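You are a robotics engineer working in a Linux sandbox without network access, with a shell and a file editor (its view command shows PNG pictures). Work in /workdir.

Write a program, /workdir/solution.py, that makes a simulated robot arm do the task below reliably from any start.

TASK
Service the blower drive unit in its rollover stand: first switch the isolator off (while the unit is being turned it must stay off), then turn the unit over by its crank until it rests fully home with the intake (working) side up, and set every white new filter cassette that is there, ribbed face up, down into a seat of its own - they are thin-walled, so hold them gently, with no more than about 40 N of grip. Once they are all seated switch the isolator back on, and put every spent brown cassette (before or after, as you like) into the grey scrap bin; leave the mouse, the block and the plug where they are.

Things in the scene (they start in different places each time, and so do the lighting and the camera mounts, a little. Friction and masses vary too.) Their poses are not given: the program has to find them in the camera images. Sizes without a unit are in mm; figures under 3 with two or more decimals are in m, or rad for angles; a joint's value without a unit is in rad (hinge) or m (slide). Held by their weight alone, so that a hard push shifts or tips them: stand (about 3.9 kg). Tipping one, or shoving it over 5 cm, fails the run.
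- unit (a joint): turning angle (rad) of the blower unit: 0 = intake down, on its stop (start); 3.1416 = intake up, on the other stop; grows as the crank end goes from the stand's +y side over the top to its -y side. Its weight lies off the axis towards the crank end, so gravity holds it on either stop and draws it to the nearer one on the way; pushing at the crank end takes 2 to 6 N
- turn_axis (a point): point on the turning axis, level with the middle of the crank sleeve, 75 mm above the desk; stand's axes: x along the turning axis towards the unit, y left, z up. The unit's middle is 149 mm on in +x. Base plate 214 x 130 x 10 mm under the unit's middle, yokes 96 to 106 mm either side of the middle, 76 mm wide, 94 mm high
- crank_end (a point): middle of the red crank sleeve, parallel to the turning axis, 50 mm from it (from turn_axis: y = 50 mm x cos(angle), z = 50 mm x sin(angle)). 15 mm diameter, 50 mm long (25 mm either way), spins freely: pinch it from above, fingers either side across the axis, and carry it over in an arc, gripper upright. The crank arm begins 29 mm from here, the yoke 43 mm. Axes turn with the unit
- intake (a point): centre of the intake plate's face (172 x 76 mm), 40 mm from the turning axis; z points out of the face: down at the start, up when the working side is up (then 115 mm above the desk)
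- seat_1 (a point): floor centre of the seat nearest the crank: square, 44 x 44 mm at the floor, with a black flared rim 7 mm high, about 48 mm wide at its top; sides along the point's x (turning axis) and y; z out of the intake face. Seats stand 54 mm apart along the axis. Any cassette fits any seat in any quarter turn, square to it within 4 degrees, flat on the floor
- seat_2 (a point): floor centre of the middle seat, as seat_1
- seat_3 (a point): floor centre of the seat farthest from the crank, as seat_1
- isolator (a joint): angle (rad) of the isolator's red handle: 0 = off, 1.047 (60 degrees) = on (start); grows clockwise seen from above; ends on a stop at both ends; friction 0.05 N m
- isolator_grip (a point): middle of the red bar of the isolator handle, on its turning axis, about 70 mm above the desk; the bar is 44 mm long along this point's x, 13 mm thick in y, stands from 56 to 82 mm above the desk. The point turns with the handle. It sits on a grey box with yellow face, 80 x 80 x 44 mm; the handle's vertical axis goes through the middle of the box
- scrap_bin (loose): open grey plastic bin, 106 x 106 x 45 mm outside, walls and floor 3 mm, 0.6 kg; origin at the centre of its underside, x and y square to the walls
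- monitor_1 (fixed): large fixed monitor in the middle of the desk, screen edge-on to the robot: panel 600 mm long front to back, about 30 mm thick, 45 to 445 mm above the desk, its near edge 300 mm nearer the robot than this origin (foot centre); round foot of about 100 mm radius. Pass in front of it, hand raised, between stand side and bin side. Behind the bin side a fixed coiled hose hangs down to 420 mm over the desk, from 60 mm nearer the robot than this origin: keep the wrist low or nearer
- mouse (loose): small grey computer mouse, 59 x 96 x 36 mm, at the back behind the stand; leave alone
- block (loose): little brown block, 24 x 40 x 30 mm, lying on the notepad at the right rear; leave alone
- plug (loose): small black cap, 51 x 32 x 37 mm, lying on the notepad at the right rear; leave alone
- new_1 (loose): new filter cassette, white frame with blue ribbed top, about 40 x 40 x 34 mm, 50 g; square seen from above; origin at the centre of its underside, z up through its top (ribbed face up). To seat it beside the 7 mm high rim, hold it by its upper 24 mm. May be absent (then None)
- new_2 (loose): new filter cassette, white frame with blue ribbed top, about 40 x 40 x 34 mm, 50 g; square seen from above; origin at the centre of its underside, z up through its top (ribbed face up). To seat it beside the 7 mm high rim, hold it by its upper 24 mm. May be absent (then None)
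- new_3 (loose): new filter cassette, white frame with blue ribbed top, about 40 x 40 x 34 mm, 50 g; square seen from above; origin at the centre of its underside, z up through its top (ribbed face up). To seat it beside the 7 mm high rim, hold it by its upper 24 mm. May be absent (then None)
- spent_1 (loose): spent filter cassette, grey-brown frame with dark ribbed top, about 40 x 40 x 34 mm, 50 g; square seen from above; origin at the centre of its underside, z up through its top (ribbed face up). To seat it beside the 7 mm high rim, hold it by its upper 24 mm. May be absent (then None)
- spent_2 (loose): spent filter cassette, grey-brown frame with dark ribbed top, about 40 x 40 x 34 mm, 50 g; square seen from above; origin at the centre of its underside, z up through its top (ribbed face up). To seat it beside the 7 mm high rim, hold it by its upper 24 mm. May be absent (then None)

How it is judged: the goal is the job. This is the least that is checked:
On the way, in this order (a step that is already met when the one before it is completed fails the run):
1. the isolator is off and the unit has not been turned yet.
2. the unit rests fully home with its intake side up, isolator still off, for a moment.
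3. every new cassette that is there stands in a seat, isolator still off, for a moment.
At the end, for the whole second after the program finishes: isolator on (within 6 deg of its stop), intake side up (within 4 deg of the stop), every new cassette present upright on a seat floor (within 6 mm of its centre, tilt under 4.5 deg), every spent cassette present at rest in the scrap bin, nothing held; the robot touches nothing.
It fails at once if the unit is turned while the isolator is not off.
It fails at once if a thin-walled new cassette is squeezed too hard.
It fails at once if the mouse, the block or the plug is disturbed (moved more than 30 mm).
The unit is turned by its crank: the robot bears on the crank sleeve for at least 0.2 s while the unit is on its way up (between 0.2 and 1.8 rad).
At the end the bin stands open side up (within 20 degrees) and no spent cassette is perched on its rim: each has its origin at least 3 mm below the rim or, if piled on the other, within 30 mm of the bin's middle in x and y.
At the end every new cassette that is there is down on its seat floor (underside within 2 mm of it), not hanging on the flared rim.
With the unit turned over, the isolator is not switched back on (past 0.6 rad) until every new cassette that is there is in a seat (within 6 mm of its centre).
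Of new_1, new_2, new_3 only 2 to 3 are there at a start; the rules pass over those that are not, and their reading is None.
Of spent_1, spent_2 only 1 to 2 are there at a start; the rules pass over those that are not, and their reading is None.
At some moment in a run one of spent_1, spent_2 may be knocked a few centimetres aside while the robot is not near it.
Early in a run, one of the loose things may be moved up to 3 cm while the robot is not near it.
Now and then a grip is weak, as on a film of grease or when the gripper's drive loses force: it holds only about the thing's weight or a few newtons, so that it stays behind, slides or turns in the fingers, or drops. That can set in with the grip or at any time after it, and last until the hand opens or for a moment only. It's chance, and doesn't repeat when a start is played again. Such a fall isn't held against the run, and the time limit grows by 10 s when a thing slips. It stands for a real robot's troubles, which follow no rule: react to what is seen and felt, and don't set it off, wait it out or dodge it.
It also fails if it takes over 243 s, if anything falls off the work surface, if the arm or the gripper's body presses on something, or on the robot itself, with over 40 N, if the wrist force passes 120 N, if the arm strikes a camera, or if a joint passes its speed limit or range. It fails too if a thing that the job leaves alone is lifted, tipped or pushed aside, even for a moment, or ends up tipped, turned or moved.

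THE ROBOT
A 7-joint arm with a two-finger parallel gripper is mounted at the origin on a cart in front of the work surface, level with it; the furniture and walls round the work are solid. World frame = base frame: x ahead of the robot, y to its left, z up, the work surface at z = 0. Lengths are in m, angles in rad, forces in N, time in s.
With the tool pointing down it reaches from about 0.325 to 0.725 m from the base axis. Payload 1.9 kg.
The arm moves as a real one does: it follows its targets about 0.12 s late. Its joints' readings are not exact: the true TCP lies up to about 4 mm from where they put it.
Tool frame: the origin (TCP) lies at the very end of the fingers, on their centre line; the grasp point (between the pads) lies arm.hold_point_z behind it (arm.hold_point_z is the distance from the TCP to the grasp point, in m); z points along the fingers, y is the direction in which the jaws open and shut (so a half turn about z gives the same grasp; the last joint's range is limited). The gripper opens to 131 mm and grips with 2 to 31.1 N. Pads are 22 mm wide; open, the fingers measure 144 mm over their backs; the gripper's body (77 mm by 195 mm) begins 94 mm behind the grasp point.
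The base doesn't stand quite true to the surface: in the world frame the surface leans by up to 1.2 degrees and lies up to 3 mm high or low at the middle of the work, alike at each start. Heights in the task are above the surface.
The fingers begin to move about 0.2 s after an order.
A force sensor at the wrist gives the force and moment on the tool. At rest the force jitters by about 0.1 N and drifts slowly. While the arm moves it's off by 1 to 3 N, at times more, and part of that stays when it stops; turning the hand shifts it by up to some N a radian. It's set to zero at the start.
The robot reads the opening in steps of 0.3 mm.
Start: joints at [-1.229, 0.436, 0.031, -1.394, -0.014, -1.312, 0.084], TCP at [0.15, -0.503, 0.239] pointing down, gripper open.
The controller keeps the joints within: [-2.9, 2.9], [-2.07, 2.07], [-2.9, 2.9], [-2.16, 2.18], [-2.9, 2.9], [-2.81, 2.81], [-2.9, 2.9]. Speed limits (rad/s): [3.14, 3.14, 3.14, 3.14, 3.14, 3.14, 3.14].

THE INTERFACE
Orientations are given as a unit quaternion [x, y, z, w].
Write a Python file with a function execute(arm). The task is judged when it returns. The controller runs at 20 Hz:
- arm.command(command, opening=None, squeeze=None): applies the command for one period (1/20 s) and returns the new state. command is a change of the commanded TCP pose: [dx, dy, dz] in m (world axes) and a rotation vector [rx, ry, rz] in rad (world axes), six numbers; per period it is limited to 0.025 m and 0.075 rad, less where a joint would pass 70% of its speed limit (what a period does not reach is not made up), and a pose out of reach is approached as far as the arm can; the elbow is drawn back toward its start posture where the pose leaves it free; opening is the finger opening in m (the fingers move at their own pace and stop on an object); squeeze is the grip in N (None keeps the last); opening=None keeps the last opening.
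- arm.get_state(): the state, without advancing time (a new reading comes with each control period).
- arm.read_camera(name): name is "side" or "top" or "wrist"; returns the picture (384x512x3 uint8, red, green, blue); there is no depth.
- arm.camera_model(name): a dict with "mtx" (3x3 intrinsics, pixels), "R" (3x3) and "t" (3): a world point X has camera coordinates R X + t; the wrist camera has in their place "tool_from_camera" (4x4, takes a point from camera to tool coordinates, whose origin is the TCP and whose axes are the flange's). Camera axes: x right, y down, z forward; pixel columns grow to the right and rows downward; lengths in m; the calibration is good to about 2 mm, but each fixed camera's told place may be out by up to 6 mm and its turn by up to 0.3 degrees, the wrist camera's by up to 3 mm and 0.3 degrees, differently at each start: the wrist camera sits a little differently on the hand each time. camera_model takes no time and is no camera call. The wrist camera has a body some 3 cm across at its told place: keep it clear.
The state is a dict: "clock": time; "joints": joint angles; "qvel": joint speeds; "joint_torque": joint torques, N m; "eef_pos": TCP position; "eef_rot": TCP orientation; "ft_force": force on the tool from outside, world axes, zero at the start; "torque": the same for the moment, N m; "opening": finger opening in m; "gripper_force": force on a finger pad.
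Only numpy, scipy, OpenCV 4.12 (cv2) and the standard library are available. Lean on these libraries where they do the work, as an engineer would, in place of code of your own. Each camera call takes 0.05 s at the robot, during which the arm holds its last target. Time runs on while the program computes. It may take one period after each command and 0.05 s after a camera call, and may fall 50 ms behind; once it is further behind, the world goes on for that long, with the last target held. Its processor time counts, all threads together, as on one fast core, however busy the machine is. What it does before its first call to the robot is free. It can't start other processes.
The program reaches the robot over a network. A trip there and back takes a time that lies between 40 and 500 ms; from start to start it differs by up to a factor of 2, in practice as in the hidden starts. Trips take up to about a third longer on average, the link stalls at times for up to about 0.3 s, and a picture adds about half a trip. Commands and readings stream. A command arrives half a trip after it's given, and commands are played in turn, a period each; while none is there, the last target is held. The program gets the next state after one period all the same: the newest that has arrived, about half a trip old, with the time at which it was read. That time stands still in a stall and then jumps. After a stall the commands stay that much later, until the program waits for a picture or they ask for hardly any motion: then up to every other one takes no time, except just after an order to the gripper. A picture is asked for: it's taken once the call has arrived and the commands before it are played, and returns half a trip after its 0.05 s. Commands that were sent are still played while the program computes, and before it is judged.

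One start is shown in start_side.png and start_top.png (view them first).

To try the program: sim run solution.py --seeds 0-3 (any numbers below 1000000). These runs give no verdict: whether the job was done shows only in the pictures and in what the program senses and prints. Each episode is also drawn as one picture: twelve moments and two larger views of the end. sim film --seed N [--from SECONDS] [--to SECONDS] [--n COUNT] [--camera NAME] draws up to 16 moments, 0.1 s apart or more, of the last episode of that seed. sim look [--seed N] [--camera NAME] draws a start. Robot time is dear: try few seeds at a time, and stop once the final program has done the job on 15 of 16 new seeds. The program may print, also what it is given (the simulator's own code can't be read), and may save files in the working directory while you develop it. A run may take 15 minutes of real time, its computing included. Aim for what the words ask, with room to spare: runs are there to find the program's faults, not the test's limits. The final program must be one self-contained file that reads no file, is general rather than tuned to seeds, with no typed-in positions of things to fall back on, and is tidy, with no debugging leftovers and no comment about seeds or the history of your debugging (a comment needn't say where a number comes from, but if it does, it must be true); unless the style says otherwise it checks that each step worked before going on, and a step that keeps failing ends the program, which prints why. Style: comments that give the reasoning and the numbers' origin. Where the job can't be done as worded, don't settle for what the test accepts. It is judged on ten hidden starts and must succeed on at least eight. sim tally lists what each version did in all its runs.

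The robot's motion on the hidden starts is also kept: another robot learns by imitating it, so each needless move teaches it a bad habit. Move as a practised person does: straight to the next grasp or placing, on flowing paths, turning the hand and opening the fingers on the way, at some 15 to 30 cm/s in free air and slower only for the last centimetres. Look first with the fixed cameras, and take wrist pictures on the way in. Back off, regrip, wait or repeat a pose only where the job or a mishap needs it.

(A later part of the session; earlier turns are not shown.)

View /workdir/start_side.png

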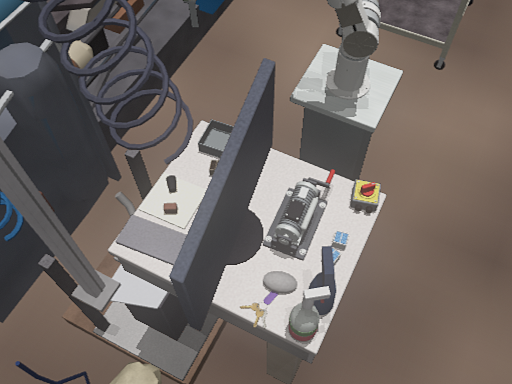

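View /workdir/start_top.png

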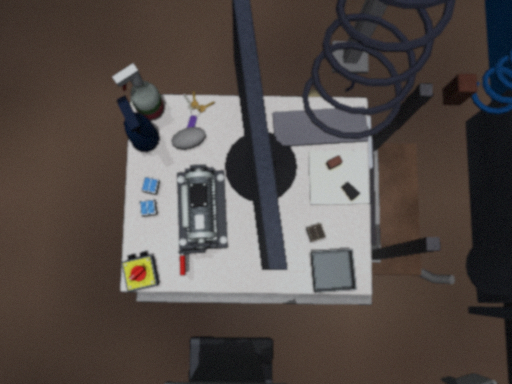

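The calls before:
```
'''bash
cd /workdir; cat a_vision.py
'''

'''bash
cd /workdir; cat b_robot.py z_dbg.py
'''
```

```text
"""Service the blower drive unit.

Order of work: isolator off, crank the unit over, seat the new cassettes, isolator on,
spent cassettes into the bin.

The top camera (about 3 mm a pixel, up to 1 cm out) gives the layout. Each thing is then
measured to about 1 mm by the wrist camera on the way in, by fitting its known outline to
the picture's edges. Every step is checked by sight or feel, and is tried again if it failed.

Units are m, rad, N and s. A pose is [x, y, z, yaw, pitch, roll]. For the hand, yaw is the
direction of its camera side (the jaws close across it), pitch leans its top towards the
camera side and roll leans it to the right; all zero is fingers down, camera facing +x.
"""
from collections import namedtuple
from functools import lru_cache
from itertools import product

import cv2
import numpy as np
from scipy.ndimage import map_coordinates
from scipy.optimize import least_squares, linear_sum_assignment
from scipy.spatial.distance import cdist
from scipy.spatial.transform import Rotation

cv2.setNumThreads(1)
DEG = np.pi / 180
QUARTER = np.pi / 2
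UP = np.array([0.0, 0.0, 1.0])

# Sizes from the task description.
CASSETTE_W, CASSETTE_H = 0.040, 0.034
ISOLATOR_H, HANDLE_TOP, HANDLE_TRAVEL = 0.044, 0.082, 60 * DEG
AXIS_H, CRANK_R, CRANK_TO_MIDDLE = 0.075, 0.050, 0.149
SLEEVE_D, SLEEVE_L = 0.015, 0.050
INTAKE_H, RIM_H, SEAT_PITCH = 0.115, 0.007, 0.054
BIN_W, BIN_H, BIN_WALL = 0.106, 0.045, 0.003
MONITOR_L, MONITOR_W, MONITOR_LOW, MONITOR_TOP = 0.600, 0.030, 0.045, 0.445

# Sizes the description leaves out, measured in wrist pictures.
YELLOW_W = 0.070      # isolator's yellow face
BLUE_W = 0.0337       # blue ribs inside a new cassette's white frame
BLUE_DEPTH = 0.001    # of the ribs below the frame's top
RIM_OUTER_W = 0.0514  # over the outer top edges of a seat's rim
PAD_X, PAD_Y, PAD_Z = (-0.0094, 0.0094), (0.0, 0.0022), (-0.0044, -0.0647)  # a pad's red layer


class StepFailed(Exception):
    """A step cannot be completed; the message says why."""


# ------------------------------------------------------------------ geometry

def desk_z(p):
    """Height of the desk under p, as the arm reads it.

    The base stands out of true alike at each start. This plane was found by touching the
    desk with the fingertips at five places, which it fits to 0.3 mm.
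    """
    return -0.0014 + 0.021 * (p[0] - 0.55) + 0.0054 * p[1]


def height_of(p):
    return p[2] - desk_z(p)


def pose_at(p, height, yaw=0.0, pitch=0.0, roll=0.0):
    """The pose `height` above the desk at p."""
    return np.array([p[0], p[1], desk_z(p) + height, yaw, pitch, roll])


def raised(pose, height):
    """The same pose, but `height` above the desk."""
    return pose_at(pose, height, *pose[3:])


def shifted(pose, ahead, left=0.0):
    """The pose moved along the desk in its own axes."""
    c, s = np.cos(pose[3]), np.sin(pose[3])
    p = pose[:2] + [c * ahead - s * left, s * ahead + c * left]
    return pose_at(p, height_of(pose), *pose[3:])


def apart(a, b):
    """Distance seen from above."""
    return np.hypot(a[0] - b[0], a[1] - b[1])


def nearest_turn(angle, to=0.0, period=QUARTER):
    """The equivalent of `angle` that lies nearest `to`."""
    return to + (angle - to + period / 2) % period - period / 2


def axes(pose):
    """Rotation matrix of a thing at `pose`."""
    return Rotation.from_euler("ZXY", [pose[3], pose[5], pose[4]]).as_matrix()


def hand_axes(pose):
    """Rotation matrix of the tool, whose z points down along the fingers."""
    return axes(pose) * [1, -1, -1]


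def pose_of(position, matrix):
    """Pose of a thing with the given position and rotation matrix."""
    yaw, roll, pitch = Rotation.from_matrix(matrix).as_euler("ZXY")
    return np.r_[position, yaw, pitch, roll]


def corners(length, width, heights=(0.0,)):
    """Corners of a centred rectangle at each of the heights."""
    return np.array(list(product((-length / 2, length / 2), (-width / 2, width / 2), heights)))


# ------------------------------------------------------------------ pictures

Blob = namedtuple("Blob", "pose length width")


class View:
    """A picture together with the place it was taken from."""

    def __init__(self, image, intrinsics, rotation, centre, tint=None):
        self.rgb = image.astype(np.float32)
        self.intrinsics = np.asarray(intrinsics)
        self.rotation = rotation  # camera axes in the world
        self.centre = centre
        # The lit desk is the largest pale surface in view. Scaling it to (1, 1, 1) takes out
        # the light's tint and strength; hue then survives shadows too. Close to the cream
        # notepad that would go wrong, so the tint may be given from an earlier picture.
        thinned = self.rgb[::4, ::4]
        paleness = thinned.min(axis=2)
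        desk = np.median(thinned[paleness >= np.percentile(paleness, 88)], axis=0)
        self.tint = desk / desk.mean() if tint is None else tint
        self.balanced = cv2.GaussianBlur(self.rgb, (0, 0), 0.7) / (self.tint * desk.mean())
        self.hue, self.sat, self.val = cv2.split(cv2.cvtColor(self.balanced, cv2.COLOR_RGB2HSV))

    def project(self, points):
        p = (points - self.centre) @ self.rotation @ self.intrinsics.T
        return p[..., :2] / p[..., 2:]

    def locate(self, pixels, height):
        """World points of pixels that lie `height` above the desk."""
        rays = np.c_[pixels, np.ones(len(pixels))] @ np.linalg.inv(self.intrinsics).T
        rays = rays @ self.rotation.T
        gap = self.centre[2] - desk_z(self.centre) - height
        closing = desk_z(rays.T) - desk_z((0, 0)) - rays[:, 2]
        return self.centre + rays * (gap / closing)[:, None]

    def sample(self, plane, points):
        """Values of an image plane at world points."""
        return sample(plane, self.project(points))

    def hue_near(self, hue, spread):
        """Mask of the pixels within `spread` degrees of a hue, leaving out the nearly black."""
        return (np.abs((self.hue - hue + 180) % 360 - 180) < spread) & (self.val > 0.1)

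    def blobs(self, score, levels, height, length, width, bridge=0.0, shrink=0.0):
        """Patches of the given length and width ranges, `height` above the desk.

        No one threshold suits both haze and deep shadow, so `score` is cut at each of the
        levels, and a patch counts at the first level where it has the right size. Gaps up to
        `bridge` wide are closed. Patches are measured after shrinking them by `shrink`,
        which parts those that touch and removes strands.
        """
        scale = self.intrinsics[0, 0] / (self.centre[2] - height)  # pixels per metre
        closer, eroder = (cv2.getStructuringElement(cv2.MORPH_ELLIPSE, (round(size * scale) | 1,) * 2)
                          for size in (bridge, shrink))
        found = []
        for level in levels:
            mask = cv2.morphologyEx((score > level).astype(np.uint8), cv2.MORPH_CLOSE, closer)
            mask = cv2.erode(mask, eroder)
            for contour in cv2.findContours(mask, cv2.RETR_LIST, cv2.CHAIN_APPROX_SIMPLE)[0]:
                # Outer boundaries run anticlockwise in the picture, those of holes clockwise.
                area = -cv2.contourArea(contour, oriented=True) / scale ** 2
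                if area < 0.4 * (length[0] - shrink) * (width[0] - shrink):
                    continue
                points = self.locate(contour[:, 0], height)[:, :2]
                centre, (a, b), angle = cv2.minAreaRect(points.astype(np.float32))
                yaw = nearest_turn(angle * DEG + (QUARTER if b > a else 0), period=np.pi)
                blob = Blob(pose_at(centre, height, yaw), max(a, b) + shrink, min(a, b) + shrink)
                if (length[0] < blob.length < length[1] and width[0] < blob.width < width[1]
                        and all(apart(centre, old.pose) > 0.7 * old.width for old in found)):
                    found.append(blob)
        return found

    def colour(self, pose, size):
        """Mean hue, saturation and value of a square patch at `pose`."""
        grid = np.array(list(product(*[np.linspace(-size / 2, size / 2, 9)] * 2, [0.0])))
        points = pose[:3] + grid @ axes(pose).T
        rgb = [self.sample(self.balanced[..., k], points).mean() for k in range(3)]
        return cv2.cvtColor(np.float32([[rgb]]), cv2.COLOR_RGB2HSV)[0, 0]


def sample(plane, pixels):
    return map_coordinates(plane, [pixels[..., 1], pixels[..., 0]], order=1, mode="nearest")


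def outline_edges(pixels, score, reach):
    """Search across the convex outline of `pixels` for where `score` drops most, outwards.

    Returns, for each clear edge point, the two corners of its side and its place in the
    picture, and then the number of places that were searched.
    """
    hull = cv2.convexHull(pixels.astype(np.float32), returnPoints=False).ravel()
    spots = []
    for i, j in zip(hull, np.roll(hull, -1)):
        count = min(int(np.linalg.norm(pixels[j] - pixels[i]) / 1.5), 30)
        spots += [(i, j, t) for t in (np.arange(count) + 1) / (count + 1)]
    first, second, along = np.array(spots).T
    first, second = first.astype(int), second.astype(int)
    side = pixels[second] - pixels[first]
    base = pixels[first] + along[:, None] * side
    outward = side[:, ::-1] * [1, -1] / np.linalg.norm(side, axis=1, keepdims=True)
    steps = np.arange(-reach - 2, reach + 2.01, 0.5)
    profile = sample(score, base[:, None] + steps[:, None] * outward[:, None])
    drop, steps = np.maximum(profile[:, :-2] - profile[:, 2:], 0), steps[1:-1]
    peak = drop[:, 2:-2].argmax(axis=1)[:, None] + np.arange(5)
    weight = np.take_along_axis(drop, peak, axis=1) + 1e-6
    offset = (weight * steps[peak]).sum(axis=1) / weight.sum(axis=1)
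    in_picture = np.all((base > 2) & (base < np.array(score.shape[::-1]) - 3), axis=1)
    # An edge in shadow keeps about a third of the contrast of a lit one.
    clear = in_picture & (weight[:, 2] > 0.22 * np.percentile(weight[:, 2], 80))
    found = base + offset[:, None] * outward
    return first[clear], second[clear], found[clear], len(base)


def fit_outline(view, score, shapes, guess, slack, reaches=(4, 2)):
    """Fit the pose of convex shapes (corner lists) so that they follow the edges in `score`.

    `slack` says how far each pose number may be from the guess (0: fixed). Returns the pose
    and the share of the outline that lies within a pixel of an edge.
    """
    guess, slack = np.asarray(guess, float), np.asarray(slack, float)
    free = np.flatnonzero(slack)

    def pose_for(x):
        pose = guess.copy()
        pose[free] += x * slack[free]
        return pose

    def outlines(x):
        pose = pose_for(x)
        return [view.project(pose[:3] + shape @ axes(pose).T) for shape in shapes]

    def misfit(x, edges):
        errors = []
        for pixels, (first, second, found, _) in zip(outlines(x), edges):
            side, to = pixels[second] - pixels[first], found - pixels[first]
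            errors.append((side[:, 0] * to[:, 1] - side[:, 1] * to[:, 0])
                          / np.linalg.norm(side, axis=1))
        return np.concatenate(errors + [0.5 * x])

    x = np.zeros(len(free))
    for reach in reaches:
        edges = [outline_edges(pixels, score, reach) for pixels in outlines(x)]
        # The robust loss shrugs off shadows and the fingers where they cross the outline.
        fit = least_squares(misfit, x, args=(edges,), loss="cauchy", f_scale=reach / 4,
                            xtol=1e-3, ftol=1e-3, max_nfev=12)
        x = fit.x
    agreeing = np.sum(np.abs(fit.fun[:-len(free)]) < 1)
    return pose_for(x), agreeing / sum(edge[3] for edge in edges)


ON_THE_DESK = (0.01, 0.01, 0, 10 * DEG, 0, 0)  # slack for a thing whose height is known
ANY_WAY = (0.01, 0.01, 0.015, 10 * DEG, 15 * DEG, 15 * DEG)


def nearest(poses, place, within):
    """The pose nearest `place`, or None if none is that close."""
    return min((pose for pose in poses if apart(pose, place) < within),
               key=lambda pose: apart(pose, place), default=None)


def left_of(frame, p):
    """How far p lies to the left of the line along the x axis of `frame`."""
    return np.cos(frame[3]) * (p[1] - frame[1]) - np.sin(frame[3]) * (p[0] - frame[0])


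def within_reach(p):
    """Whether p lies in front of the robot and within its reach, give or take 3 cm."""
    return p[0] > 0.35 and np.hypot(p[0], p[1]) < 0.755


# ------------------------------------------------------------------ finding things

def wrist_mount_error(view, tool, tool_axes, opening):
    """How far the wrist camera sits from its told place, in tool axes.

    The two red pads are in every wrist picture, at a known place on the hand.
    """
    pad = np.array(list(product(PAD_X, PAD_Y, PAD_Z))) + [0, opening / 2, 0]
    pads = [pad * [1, side, 1] @ tool_axes.T for side in (-1, 1)]
    redness = view.rgb[..., 0] / (view.rgb[..., 1] + 10)
    pose, share = fit_outline(view, redness, pads, np.r_[tool, 0, 0, 0],
                              (0.003, 0.003, 0.003, 0, 0, 0), reaches=(9, 4, 2))
    return (tool - pose[:3]) @ tool_axes if share > 0.5 else np.zeros(3)


def find_isolator(view):
    """Pose of the isolator's yellow face, yaw pointing away from the robot, or None."""
    yellowness = view.rgb @ np.float32([0, 1, -1])
    for blob in view.blobs(view.sat * view.hue_near(55, 16), (0.5, 0.4, 0.3), ISOLATOR_H,
                           (0.055, 0.085), (0.055, 0.085), bridge=0.006):
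        guess = pose_at(blob.pose, ISOLATOR_H, nearest_turn(blob.pose[3]))
        pose, share = fit_outline(view, yellowness, [corners(YELLOW_W, YELLOW_W)], guess,
                                  ON_THE_DESK)
        if share > 0.5:
            return pose
    return None


def handle_angle(view, isolator):
    """The isolator's angle (0 = off), read from the white line on top of its red handle.

    The line points at the robot when off and 60 degrees clockwise of that when on.
    """
    angles = np.arange(-15, 76) * DEG
    heading = (isolator[3] + np.pi - angles)[:, None, None]
    out = np.linspace(0.013, 0.022, 7)[:, None]
    across = np.array([-0.0035, 0.0, 0.0035])
    x = isolator[0] + out * np.cos(heading) - across * np.sin(heading)
    y = isolator[1] + out * np.sin(heading) + across * np.cos(heading)
    points = np.stack([x, y, np.full_like(x, desk_z(isolator) + HANDLE_TOP)], axis=-1)
    whiteness = view.sample(view.rgb[..., 2] / (view.rgb[..., 0] + 10), points).mean(axis=1)
    line = whiteness[:, 1] - whiteness[:, [0, 2]].max(axis=1)
    return angles[line.argmax()] if line.max() > 0.12 else None


def find_sleeve(view, near=None):
    """Pose of the red crank sleeve lying on either stop, or None."""
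    ring = np.linspace(0, 2 * np.pi, 16, endpoint=False)
    cylinder = np.array([[end * SLEEVE_L, SLEEVE_D * np.cos(a), SLEEVE_D * np.sin(a)]
                         for end in (-1, 1) for a in ring]) / 2
    redness = view.rgb @ np.float32([1, -0.5, -0.5])
    for blob in view.blobs(view.sat * view.hue_near(358, 12), (0.6, 0.5, 0.4, 0.3), AXIS_H,
                           (0.040, 0.062), (0.008, 0.021)):
        if within_reach(blob.pose) and (near is None or apart(blob.pose, near) < 0.045):
            pose, share = fit_outline(view, redness, [cylinder], blob.pose, ON_THE_DESK)
            if share > 0.4:
                return pose
    return None


def find_intake(view, guess):
    """Pose of the middle seat's floor, from the black rims on the pale plate, or None."""
    darkness = -np.log(view.rgb.mean(axis=2) + 15)
    # The grilles' stripes would catch an edge fit, so first slide a pattern over the picture:
    # black along the rims, pale beside them, in their open corners and beyond the far seat.
    end, edge = SEAT_PITCH + RIM_OUTER_W / 2, RIM_OUTER_W / 2
    along = (SEAT_PITCH * np.array([[-1], [0], [1]]) + [-0.019, -0.007, 0.007, 0.019]).ravel()
    across = np.linspace(-0.018, 0.018, 5)
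    black = [*product(along, (0.0012 - edge, edge - 0.0012)), *product([end - 0.0012], across),
             *product((0.0012 - end, end - 0.0025), across)]
    pale = [*product(along[::2], (-edge - 0.003, edge + 0.003)),
            *product((end + 0.0015, end + 0.003), across),
            *product((-end, -SEAT_PITCH / 2, SEAT_PITCH / 2, end), (0.001 - edge, edge - 0.001))]
    moves = np.array(list(product(np.arange(-0.012, 0.0121, 0.001), np.arange(-0.008, 0.0081, 0.001), [0])))
    trials = []
    for turn in np.array([-2, -1, 0, 1, 2]) * DEG:
        pose = guess + [0, 0, 0, turn, 0, 0]
        on_black, on_pale = (
            view.sample(darkness, pose[:3] + moves[:, None] + np.c_[spots, np.full(len(spots), RIM_H)]
                        @ axes(pose).T).mean(axis=1) for spots in (black, pale))
        best = (on_black - on_pale).argmax()
        trials.append(((on_black - on_pale)[best], pose + np.r_[moves[best], 0, 0, 0]))
    contrast, pose = max(trials, key=lambda trial: trial[0])
    rims = corners(2 * end, 2 * edge, (RIM_H,))
    pose, share = fit_outline(view, darkness, [rims], pose, (0.002, 0.002, 0, DEG, 0, 0), (2, 2))
    return pose if contrast > 0.45 and share > 0.6 else None


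def is_ribs(view, pose):
    """Whether the patch at `pose` has the sky blue of a new cassette's ribs."""
    hue, sat, val = view.colour(pose, 0.024)
    return 195 < hue < 219 and sat > 0.2 and val > 0.25


def find_new(view, height=CASSETTE_H):
    """Rough poses of the new cassettes whose blue tops lie about `height` above the desk."""
    blobs = view.blobs(view.sat * view.hue_near(207, 15), (0.25, 0.35, 0.18), height,
                       (0.026, 0.045), (0.022, 0.045), bridge=0.007)  # bridges the middle bar
    return [blob.pose for blob in blobs if within_reach(blob.pose) and is_ribs(view, blob.pose)]


def fit_ribs(view, guess, slack, reaches=(4, 2)):
    """Pose of a new cassette's top, or None if its blue square is not there."""
    blueness = view.rgb @ np.float32([-1, 0, 1])
    ribs = corners(BLUE_W, BLUE_W, (-BLUE_DEPTH,))
    pose, share = fit_outline(view, blueness, [ribs], guess, slack, reaches)
    return pose if share > 0.6 and is_ribs(view, pose) else None


def find_monitor(view):
    """Pose of the monitor's foot centre, from its long slate-blue top edge, or None."""
    blueness = view.balanced @ np.float32([-1, 0, 1])
    for blob in view.blobs(blueness, (0.05, 0.04, 0.065, 0.08, 0.1, 0.12), MONITOR_TOP,
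                           (0.35, 0.65), (0.02, 0.065), shrink=0.015):
        near_end = shifted(blob.pose, -blob.length / 2)
        if within_reach(near_end):
            # Its far end is out of the picture, so the centre is reckoned from the near end.
            guess = raised(shifted(near_end, MONITOR_L / 2), 0.0)
            top = corners(MONITOR_L, MONITOR_W, (MONITOR_TOP,))
            return fit_outline(view, blueness, [top], guess, ON_THE_DESK, reaches=(5, 3, 2))[0]
    return None


def find_bottle(view, monitor):
    """Nearest point of the foot of the navy spray bottle left of the monitor, or None."""
    r, _, b = cv2.split(cv2.GaussianBlur(view.balanced, (0, 0), 1.2))
    for blob in view.blobs((b - r) / (b + 0.02) * (b < 0.55), (0.2, 0.3, 0.4, 0.12, 0.08), 0.0,
                           (0.07, 0.22), (0.055, 0.12), bridge=0.01, shrink=0.03):
        front = shifted(blob.pose, (blob.width - blob.length) / 2) - [blob.width / 2, 0, 0, 0, 0, 0]
        if left_of(monitor, front) > 0.15 and within_reach(front * 0.85) \
                and view.colour(blob.pose, 0.04)[1] > 0.15:
            return pose_at(front, 0.0)
    return None


def brownness(view):
    """About 0.1 on a spent cassette, lit or not; near 0 on grey, cream and red things."""
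    r, g, b = cv2.split(cv2.GaussianBlur(view.balanced, (0, 0), 0.8))
    brown = np.minimum(np.minimum(r - g, g - b), 5 * (g - b) - (r - g)) / (g + 0.1)
    # The ribs are so dark that pixel noise pits them; closing fills the pits.
    return cv2.morphologyEx(np.maximum(brown, 0), cv2.MORPH_CLOSE, np.ones((3, 3)))


def is_spent(view, pose):
    """Measured in pictures: a spent cassette's hue is 23 to 35 degrees, the block's about 14,
    and its saturation from 0.35 down to 0.045 in hazy shadow. Shadows on the notepad are yellower."""
    hue, sat, val = view.colour(pose, 0.028)
    return 18 < hue < 39 and sat > 0.03 and val < 0.6


def find_spent(view, monitor):
    """Rough poses of the tops of the spent cassettes, right of the monitor."""
    brown, tops = brownness(view), []
    # In hazy shadow hardly any colour is left, and darkness with a trace of it has to do.
    dark = np.where(cv2.GaussianBlur(brown, (0, 0), 1.2) > 0.005, -view.val, -1)
    ring = np.array([[np.cos(a), np.sin(a), 0] for a in np.arange(16) * np.pi / 8]) * 0.055
    for score, levels in ((brown * (view.val < 0.75), (0.03, 0.05, 0.018)), (dark, (-0.45, -0.35))):
        # A patch takes in the sides that face the camera, so its middle is at half height.
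        for blob in view.blobs(score, levels, CASSETTE_H / 2, (0.034, 0.13), (0.031, 0.08),
                               bridge=0.004, shrink=0.018):
            sides = CASSETTE_H * apart(blob.pose, view.centre) / view.centre[2]
            spare = blob.length - CASSETTE_W - sides
            if blob.width > CASSETTE_W + sides + 0.015 or spare > 0.055:
                continue
            # With a second width to spare, it is two that have been knocked together.
            for offset in (-0.021, 0.021) if spare > 0.025 else (0.0,):
                top = raised(shifted(blob.pose, offset), CASSETTE_H)
                # The floor has much the same colour, but is not ringed by desk.
                on_desk = np.mean(view.sample(brown, top[:3] + ring) > 0.03) < 0.4
                if (on_desk and within_reach(top) and left_of(monitor, top) < 0
                        and nearest(tops, top, 0.03) is None and is_spent(view, top)):
                    tops.append(top)
    return tops


def fit_spent(view, rough):
    """Pose of a spent cassette's top from its dark brown silhouette, or None."""
    # Blurred against the pale desk, the silhouette shows about 0.7 mm inside the true one.
    body = corners(CASSETTE_W - 0.0015, CASSETTE_W - 0.0015, (-0.001, -CASSETTE_H))
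    brown = brownness(view)
    typical = max(np.median(view.sample(brown, rough[:3] + body / 3)), 0.03)
    score = np.minimum(brown / typical, 0.7) - 0.7 * np.clip(view.balanced[..., 1], 0.3, 1.0)
    best, best_share = None, 0.45
    for turn in (0, 30 * DEG, -30 * DEG):
        pose, share = fit_outline(view, score, [body], rough + [0, 0, 0, turn, 0, 0],
                                  ON_THE_DESK, (7, 4, 2))
        if share > best_share and is_spent(view, pose):
            best, best_share = pose, share
        if best_share > 0.65:
            break
    return best


def find_keepsakes(view, monitor, spent):
    """Blobs of the other small dark things right of the monitor: the plug and the block."""
    return [blob for blob in view.blobs(-view.balanced[..., 1], (-0.5, -0.4, -0.3), CASSETTE_H,
                                        (0.03, 0.07), (0.016, 0.05))
            if nearest(spent, blob.pose, 0.025) is None and left_of(monitor, blob.pose) < 0]


def find_bin(view, centre, span, step, yaws):
    """Pose of the bin's rim, searched for within `span` of `centre` on a grid of `step`.

    The grey rim may be darker or lighter than what lies beside it, as the shadows fall. So
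    this looks for a square with contrast of either sign at the outer and inner edges of all
    four walls (a shadow or the desk's edge supplies only one or two), and grey inside.
    """
    light = np.log(view.rgb.mean(axis=2) + 15)
    r, g, b = cv2.split(view.balanced)
    grey = ((g > 0.1) & (g < 0.93) & (r < 1.12 * g) & (b < 1.22 * g)).astype(np.float32)
    outer, inner = round(BIN_W / 2 / step), round((BIN_W / 2 - BIN_WALL) / step)
    count = round(span / step) + outer
    ahead, left = np.mgrid[-count:count + 1, -count:count + 1].astype(np.float32) * step
    middle = slice(outer, -outer)
    best, found = 0.0, None
    for yaw in yaws:
        x = centre[0] + ahead * np.cos(yaw) - left * np.sin(yaw)
        y = centre[1] + ahead * np.sin(yaw) + left * np.cos(yaw)
        pixels = view.project(np.dstack([x, y, desk_z((x, y)) + BIN_H])).astype(np.float32)
        plan, filled = (cv2.remap(plane, pixels, None, cv2.INTER_LINEAR) for plane in (light, grey))
        score = cv2.blur(filled, (2 * inner,) * 2) ** 2
        for axis, window in ((0, (2 * inner - 1, 1)), (1, (1, 2 * inner - 1))):
            line = cv2.blur(np.minimum(np.abs(np.gradient(plan, axis=axis)), 0.15), window)
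            for side in (-1, 1):
                score = score * (np.roll(line, side * outer, axis)
                                 + np.roll(line, side * inner, axis))
        score = score[middle, middle]
        at = np.unravel_index(score.argmax(), score.shape)
        if score[at] > best:
            best = score[at]
            found = pose_at((x[middle, middle][at], y[middle, middle][at]), BIN_H, yaw)
    return found
```

```text


# ------------------------------------------------------------------ motion

PERIOD = 0.05
SPEED, ACCEL = 0.28, 0.9  # in free air
CREEP = 0.06              # for the last centimetres
# Turning counts as travel at this radius, so SPEED means 1.3 rad/s (the limit is 1.5).
METRIC = np.array([1, 1, 1, 0.22, 0.22, 0.22])
BUMP_FORCE = 25.0         # well above the sensor's 3 N error, well below the 40 N allowed


def round_corners(waypoints, radius):
    """A dense path along the waypoints, each corner replaced by a parabola."""
    path = [waypoints[0]]
    t = np.linspace(0, 1, 30)[:, None]
    for before, corner, after in zip(waypoints, waypoints[1:], waypoints[2:]):
        start, end = (corner + (other - corner)
                      * min(0.5, radius / (np.linalg.norm((other - corner) * METRIC) + 1e-9))
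                      for other in (before, after))
        path.extend((1 - t) ** 2 * start + 2 * t * (1 - t) * corner + t ** 2 * end)
    return np.array(path + [waypoints[-1]])


def timed(path, speed, slow_for):
    """One pose per period along a path, within the speed and acceleration limits."""
    run = np.r_[0, np.cumsum(np.linalg.norm(np.diff(path * METRIC, axis=0), axis=1))]
    if run[-1] < 1e-4:
        return path[-1:]
    s = np.linspace(0, run[-1], max(int(run[-1] / 0.002), 8))
    points = np.column_stack([np.interp(s, run, column) for column in path.T])
    bend = np.linalg.norm(np.gradient(np.gradient(points * METRIC, s, axis=0), s, axis=0), axis=1)
    cap = np.minimum(speed ** 2, 1.5 * ACCEL / (bend + 1e-9))  # on the speed squared
    cap[s > s[-1] - slow_for] = min(speed, CREEP) ** 2
    cap[[0, -1]] = 0
    gain = 2 * ACCEL * s
    v = np.sqrt(np.maximum(0, np.minimum(np.minimum.accumulate(cap - gain) + gain,
                                         np.minimum.accumulate((cap + gain)[::-1])[::-1] - gain)))
    clock = np.r_[0, np.cumsum(2 * np.diff(s) / (v[1:] + v[:-1]))]
    ticks = np.linspace(0, clock[-1], int(clock[-1] / PERIOD) + 2)
    # Averaging over neighbouring periods takes the steps out of the acceleration.
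    along = np.convolve(np.pad(np.interp(ticks, clock, s), 2, "edge"), [0.25, 0.5, 0.25], "valid")
    return np.column_stack([np.interp(along[1:], s, column) for column in points.T])


class Robot:
    """The arm, moved along smooth paths in poses of six numbers."""

    def __init__(self, arm):
        self.arm = arm
        self.state = arm.get_state()
        self.target = self.pose
        self.mount_error, self.wrist_tint = np.zeros(3), None
        view = self.wrist_view()
        self.mount_error = wrist_mount_error(view, self.pose[:3], hand_axes(self.pose),
                                             self.opening)

    @property
    def pose(self):
        tool = Rotation.from_quat(self.state["eef_rot"]).as_matrix()
        return pose_of(self.state["eef_pos"], tool * [1, -1, -1])

    @property
    def opening(self):
        return self.state["opening"]

    @property
    def force(self):
        return np.array(self.state["ft_force"])

    def step(self, pose, **gripper):
        turn = Rotation.from_matrix(axes(pose) @ axes(self.target).T).as_rotvec()
        self.state = self.arm.command(np.r_[pose[:3] - self.target[:3], turn], **gripper)
        self.target = np.array(pose)

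    def hold(self, periods, **gripper):
        for _ in range(periods):
            self.step(self.target, **gripper)

    def move(self, *waypoints, speed=SPEED, radius=0.04, slow_for=0.0, opening=None, until=None):
        """Flow through the waypoints. Returns False if `until()` cut the move short."""
        poses = timed(round_corners([self.target, *waypoints], radius), speed, slow_for)
        before = self.force
        for k, pose in enumerate(poses):
            self.step(pose, opening=opening)
            if np.linalg.norm(self.force) > max(BUMP_FORCE, np.linalg.norm(before) + 10):
                # The reading is about four periods old: go back past where it was taken.
                for between in timed(np.array([pose, poses[max(k - 8, 0)]]), SPEED, 0.0):
                    self.step(between)
                raise StepFailed(f"the hand bumped into something near {np.round(pose[:3], 3)}")
            if until is not None and until():
                self.brake(poses[k:])
                return False
        return True

    def brake(self, ahead):
        """Come to rest along the poses ahead; from a creep that takes no distance."""
        if len(ahead) > 2 and np.linalg.norm(ahead[1, :3] - ahead[0, :3]) > 1.2 * CREEP * PERIOD:
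            for at in (0.75, 1.25, 1.5):
                self.step(np.array([np.interp(at, (0, 1, 2), column) for column in ahead[:3].T]))

    def settle(self):
        """Wait until the readings, which lag the commands, show the arm at its target."""
        for _ in range(20):
            clock, position = self.state["clock"], self.pose[:3]
            self.hold(1)
            still = self.state["clock"] > clock and np.linalg.norm(self.pose[:3] - position) < 2e-4
            if still and np.linalg.norm((self.pose - self.target) * METRIC) < 0.004:
                return

    def close(self, squeeze, width):
        """Close the jaws. Returns whether they now press on something `width` (a range) wide."""
        for _ in range(24):
            self.hold(1, opening=0.0, squeeze=squeeze)
            if self.state["gripper_force"] > 0.7 * squeeze or self.opening < 0.7 * width[0]:
                break
        return width[0] < self.opening < width[1]

    def open(self, opening):
        """Open the jaws, and wait until they have let go."""
        free = min(self.opening + 0.004, opening - 0.001)
        for _ in range(24):
            self.hold(1, opening=opening)
            if self.opening > free:
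                break

    def top_view(self):
        image = self.arm.read_camera("top")
        self.state = self.arm.get_state()
        model = self.arm.camera_model("top")
        rotation = np.array(model["R"]).T
        return View(image, model["mtx"], rotation, -rotation @ model["t"])

    def wrist_view(self):
        image = self.arm.read_camera("wrist")
        self.state = self.arm.get_state()
        model = self.arm.camera_model("wrist")
        mount, tool = np.array(model["tool_from_camera"]), hand_axes(self.pose)
        return View(image, model["mtx"], tool @ mount[:3, :3],
                    self.pose[:3] + tool @ (mount[:3, 3] + self.mount_error), self.wrist_tint)

    def look(self):
        """A wrist picture at the end of a move in free air."""
        self.hold(2)  # the arm runs 0.12 s behind its target
        view = self.wrist_view()
        self.wrist_tint = view.tint  # the first look is at plain desk, round the isolator
        # Commands are increments, so an offset in the controller's target (there is one of
        # 5 mm at the start) would stay. At rest the reading shows where the target really is.
        if np.linalg.norm((self.pose - self.target) * METRIC) > 0.0015:
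            self.hold(2)
            self.target = self.pose
        return view


# ------------------------------------------------------------------ clearance

# `pose` is the centre of the box, `half` its half sizes including the margin wanted round it.
Box = namedtuple("Box", "pose half")


def box(place, length, width, low, high, margin):
    return Box(pose_at(place, (low + high) / 2, place[3]),
               np.array([length, width, high - low]) / 2 + margin)


@lru_cache
def hand_points(opening):
    """Points over the hand's surface, in tool axes.

    The finger slides begin 105 mm behind the TCP as described. The long housing begins
    120 mm behind it (found by touching the isolator with it) and is 40 mm wide there.
    """
    inner = opening / 2
    half = [(x * (0.011 + 0.03 * z), inner + y * (0.0065 + 0.04 * z), -z)
            for x, y, z in product((-1, 0, 1), (0, 1), np.linspace(0, 0.105, 8))]
    half += product((-0.014, 0.014), inner + np.linspace(0, 0.055, 5), (-0.105,))
    half += product((-0.022, 0, 0.022), np.linspace(0, 0.0975, 8), (-0.120, -0.150, -0.185))
    half += product((0.055, 0.071, 0.086), (0.015,), (-0.162, -0.192))  # camera
    half = np.array(half)
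    return np.vstack([half, half * [1, -1, 1]])


def wrist_spheres(hand):
    """Centres and radii of spheres round the wrist and forearm; None if out of reach.

    The lengths come from fitting the arm's joint readings to its TCP readings. The wrist's
    motor sticks out 0.11 m on the left, which is what comes close to the monitor.
    """
    shoulder, upper, fore = np.array([0, 0, 0.282]), 0.426, 0.353
    wrist = hand[:3] + axes(hand)[:, 2] * 0.339
    span = np.linalg.norm(wrist - shoulder)
    if not 0.385 < span < 0.755:
        return None
    line = (wrist - shoulder) / span
    normal = UP - line * line[2]
    along = (upper ** 2 - fore ** 2 + span ** 2) / (2 * span)
    elbow = shoulder + along * line + np.sqrt(upper ** 2 - along ** 2) * normal / np.linalg.norm(normal)
    left = np.cross(axes(hand)[:, 2], wrist - elbow)
    left /= np.linalg.norm(left)
    centres = [wrist + k * left for k in (0, 0.04, 0.075)]
    centres += [wrist + 0.047 * left + k * (elbow - wrist) for k in np.linspace(0.15, 0.75, 7)]
    return np.array(centres), np.array([0.045] * 3 + [0.035] * 7)


def clearance(hand, opening, obstacles):
    """Least distance from the hand and wrist to the obstacles (negative: too close)."""
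    arm = wrist_spheres(hand)
    if arm is None:
        return -1.0
    surface = hand[:3] + hand_points(opening) @ hand_axes(hand).T
    points, radii = np.vstack([surface, arm[0]]), np.r_[np.zeros(len(surface)), arm[1]]
    places, halves = (np.array(column)[:, None] for column in zip(*obstacles))
    x, y, z = np.moveaxis(points - places[..., :3], -1, 0)
    c, s = np.cos(places[..., 3]), np.sin(places[..., 3])
    outside = np.abs(np.stack([c * x + s * y, c * y - s * x, z], axis=-1)) - halves
    distance = np.linalg.norm(np.maximum(outside, 0), axis=-1) + np.minimum(outside.max(axis=-1), 0)
    return (distance - radii).min()


def roomiest(options, obstacles, lift):
    """The first (hand, opening) that is clear on its way up to `lift`, else the least tight."""
    best, best_room = None, -np.inf
    for hand, opening in options:
        room = np.inf
        for height in np.linspace(height_of(hand), max(lift, height_of(hand)), 4):
            room = min(room, clearance(raised(hand, height), opening, obstacles))
            if room < best_room:
                break
        if room >= 0:
            return hand, opening
        if room > best_room:
            best, best_room = (hand, opening), room
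    if best_room < -0.012:
        raise StepFailed("there is no room for the hand")
    return best


GRIP_DEPTH = 0.020  # of the fingertips below a cassette's top: within its upper 24 mm


def cassette_grasps(top, yaws, wanted_yaw, roll_cost):
    """Grasps across a cassette with the hand's yaw in the range `yaws`, the plainest first.

    Pitch turns about the closing direction, so the pads stay flat on the cassette; roll
    doesn't, and is charged `roll_cost` times as much.
    """
    squared = [yaw for yaw in nearest_turn(top[3]) + QUARTER * np.arange(-2, 2)
               if yaws[0] < yaw < yaws[1]]
    pitches = np.array([0, -5, 5, -10, 10, -15, 15, -21, 21, -28, 28, 35, 42]) * DEG
    options = sorted(product(squared, pitches, np.array([0, -6, 6, -12, 12]) * DEG, (0.062, 0.051)),
                     key=lambda o: 0.2 * abs(o[0] - wanted_yaw) + abs(o[1]) + roll_cost * abs(o[2])
                     - 8 * o[3])
    for *turn, opening in options:
        hand = np.r_[top[:3] - (GRIP_DEPTH - 0.008) * UP, turn]
        hand[:3] += 0.008 * hand_axes(hand)[:, 2]  # the middle of the pinch is 8 mm up the pads
        yield hand, opening


def steer_clear(waypoints, opening, monitor):
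    """The waypoints, with more put in wherever the hand would graze the monitor between two."""
    waypoints = list(waypoints)
    k = 0
    while k < len(waypoints) - 1 and len(waypoints) < 16:
        start, end = waypoints[k:k + 2]
        between = [start + share * (end - start) for share in np.linspace(0, 1, 6)]
        room = np.array([clearance(pose, opening, [monitor]) for pose in between])
        tightest = 1 + room[1:-1].argmin()
        if -1 < room[tightest] < min(room[0], room[-1], 0) - 0.003:
            pose = between[tightest]
            away = np.sign(left_of(monitor.pose, pose)) * axes(monitor.pose)[:, 1]
            waypoints.insert(k + 1, pose + np.r_[away * (0.015 - room[tightest]), 0, 0, 0])
        else:
            k += 1
    return waypoints


_execute = execute
def execute(arm):
    import pickle, time, traceback
    rng = np.random.default_rng()
    class W:
        hold_point_z = arm.hold_point_z
        log, pics = [], []
        last = 1; t0 = None; n = 0; on = False
        def command(s, c, **k):
            st = arm.get_state()
            if k.get('opening') is not None: s.last = k['opening']
            if s.last > 0: s.t0 = None
            if INJECT and s.t0 is None and s.last == 0 and st['gripper_force'] > 10:
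                s.t0 = st['clock']; s.o = st['opening']; s.at = s.t0 + rng.uniform(0.25, 2.0) if s.n < 3 and rng.random() < (0.6 if s.o > .03 else 0.25) else 1e9
            if s.t0 is not None and s.at < st['clock'] < s.at + 0.3:
                if not s.on: print('INJECT', round(st['clock'], 1), np.round(st['eef_pos'], 3)); s.n += 1
                s.on = True; k = dict(k, opening=s.o + 0.002)
            elif s.on:
                s.on = False
                if k.get('opening') is None: k = dict(k, opening=0.0)
            st = arm.command(c, **k); s.log.append((np.array(c), k, st)); return st
        def get_state(s): return arm.get_state()
        def camera_model(s, n): return arm.camera_model(n)
        def read_camera(s, n):
            im = arm.read_camera(n); s.pics.append((n, arm.camera_model(n), im, arm.get_state())); return im
    w = W()
    try: _execute(w)
    except Exception: print(traceback.format_exc())
    f = 'r/%d.pkl' % (int(w.pics[1][2].astype(np.int64)[::7, ::7].sum() // 1) % 1000000)
    pickle.dump((w.log, w.pics), open(f, 'wb')); print('saved', f)
```

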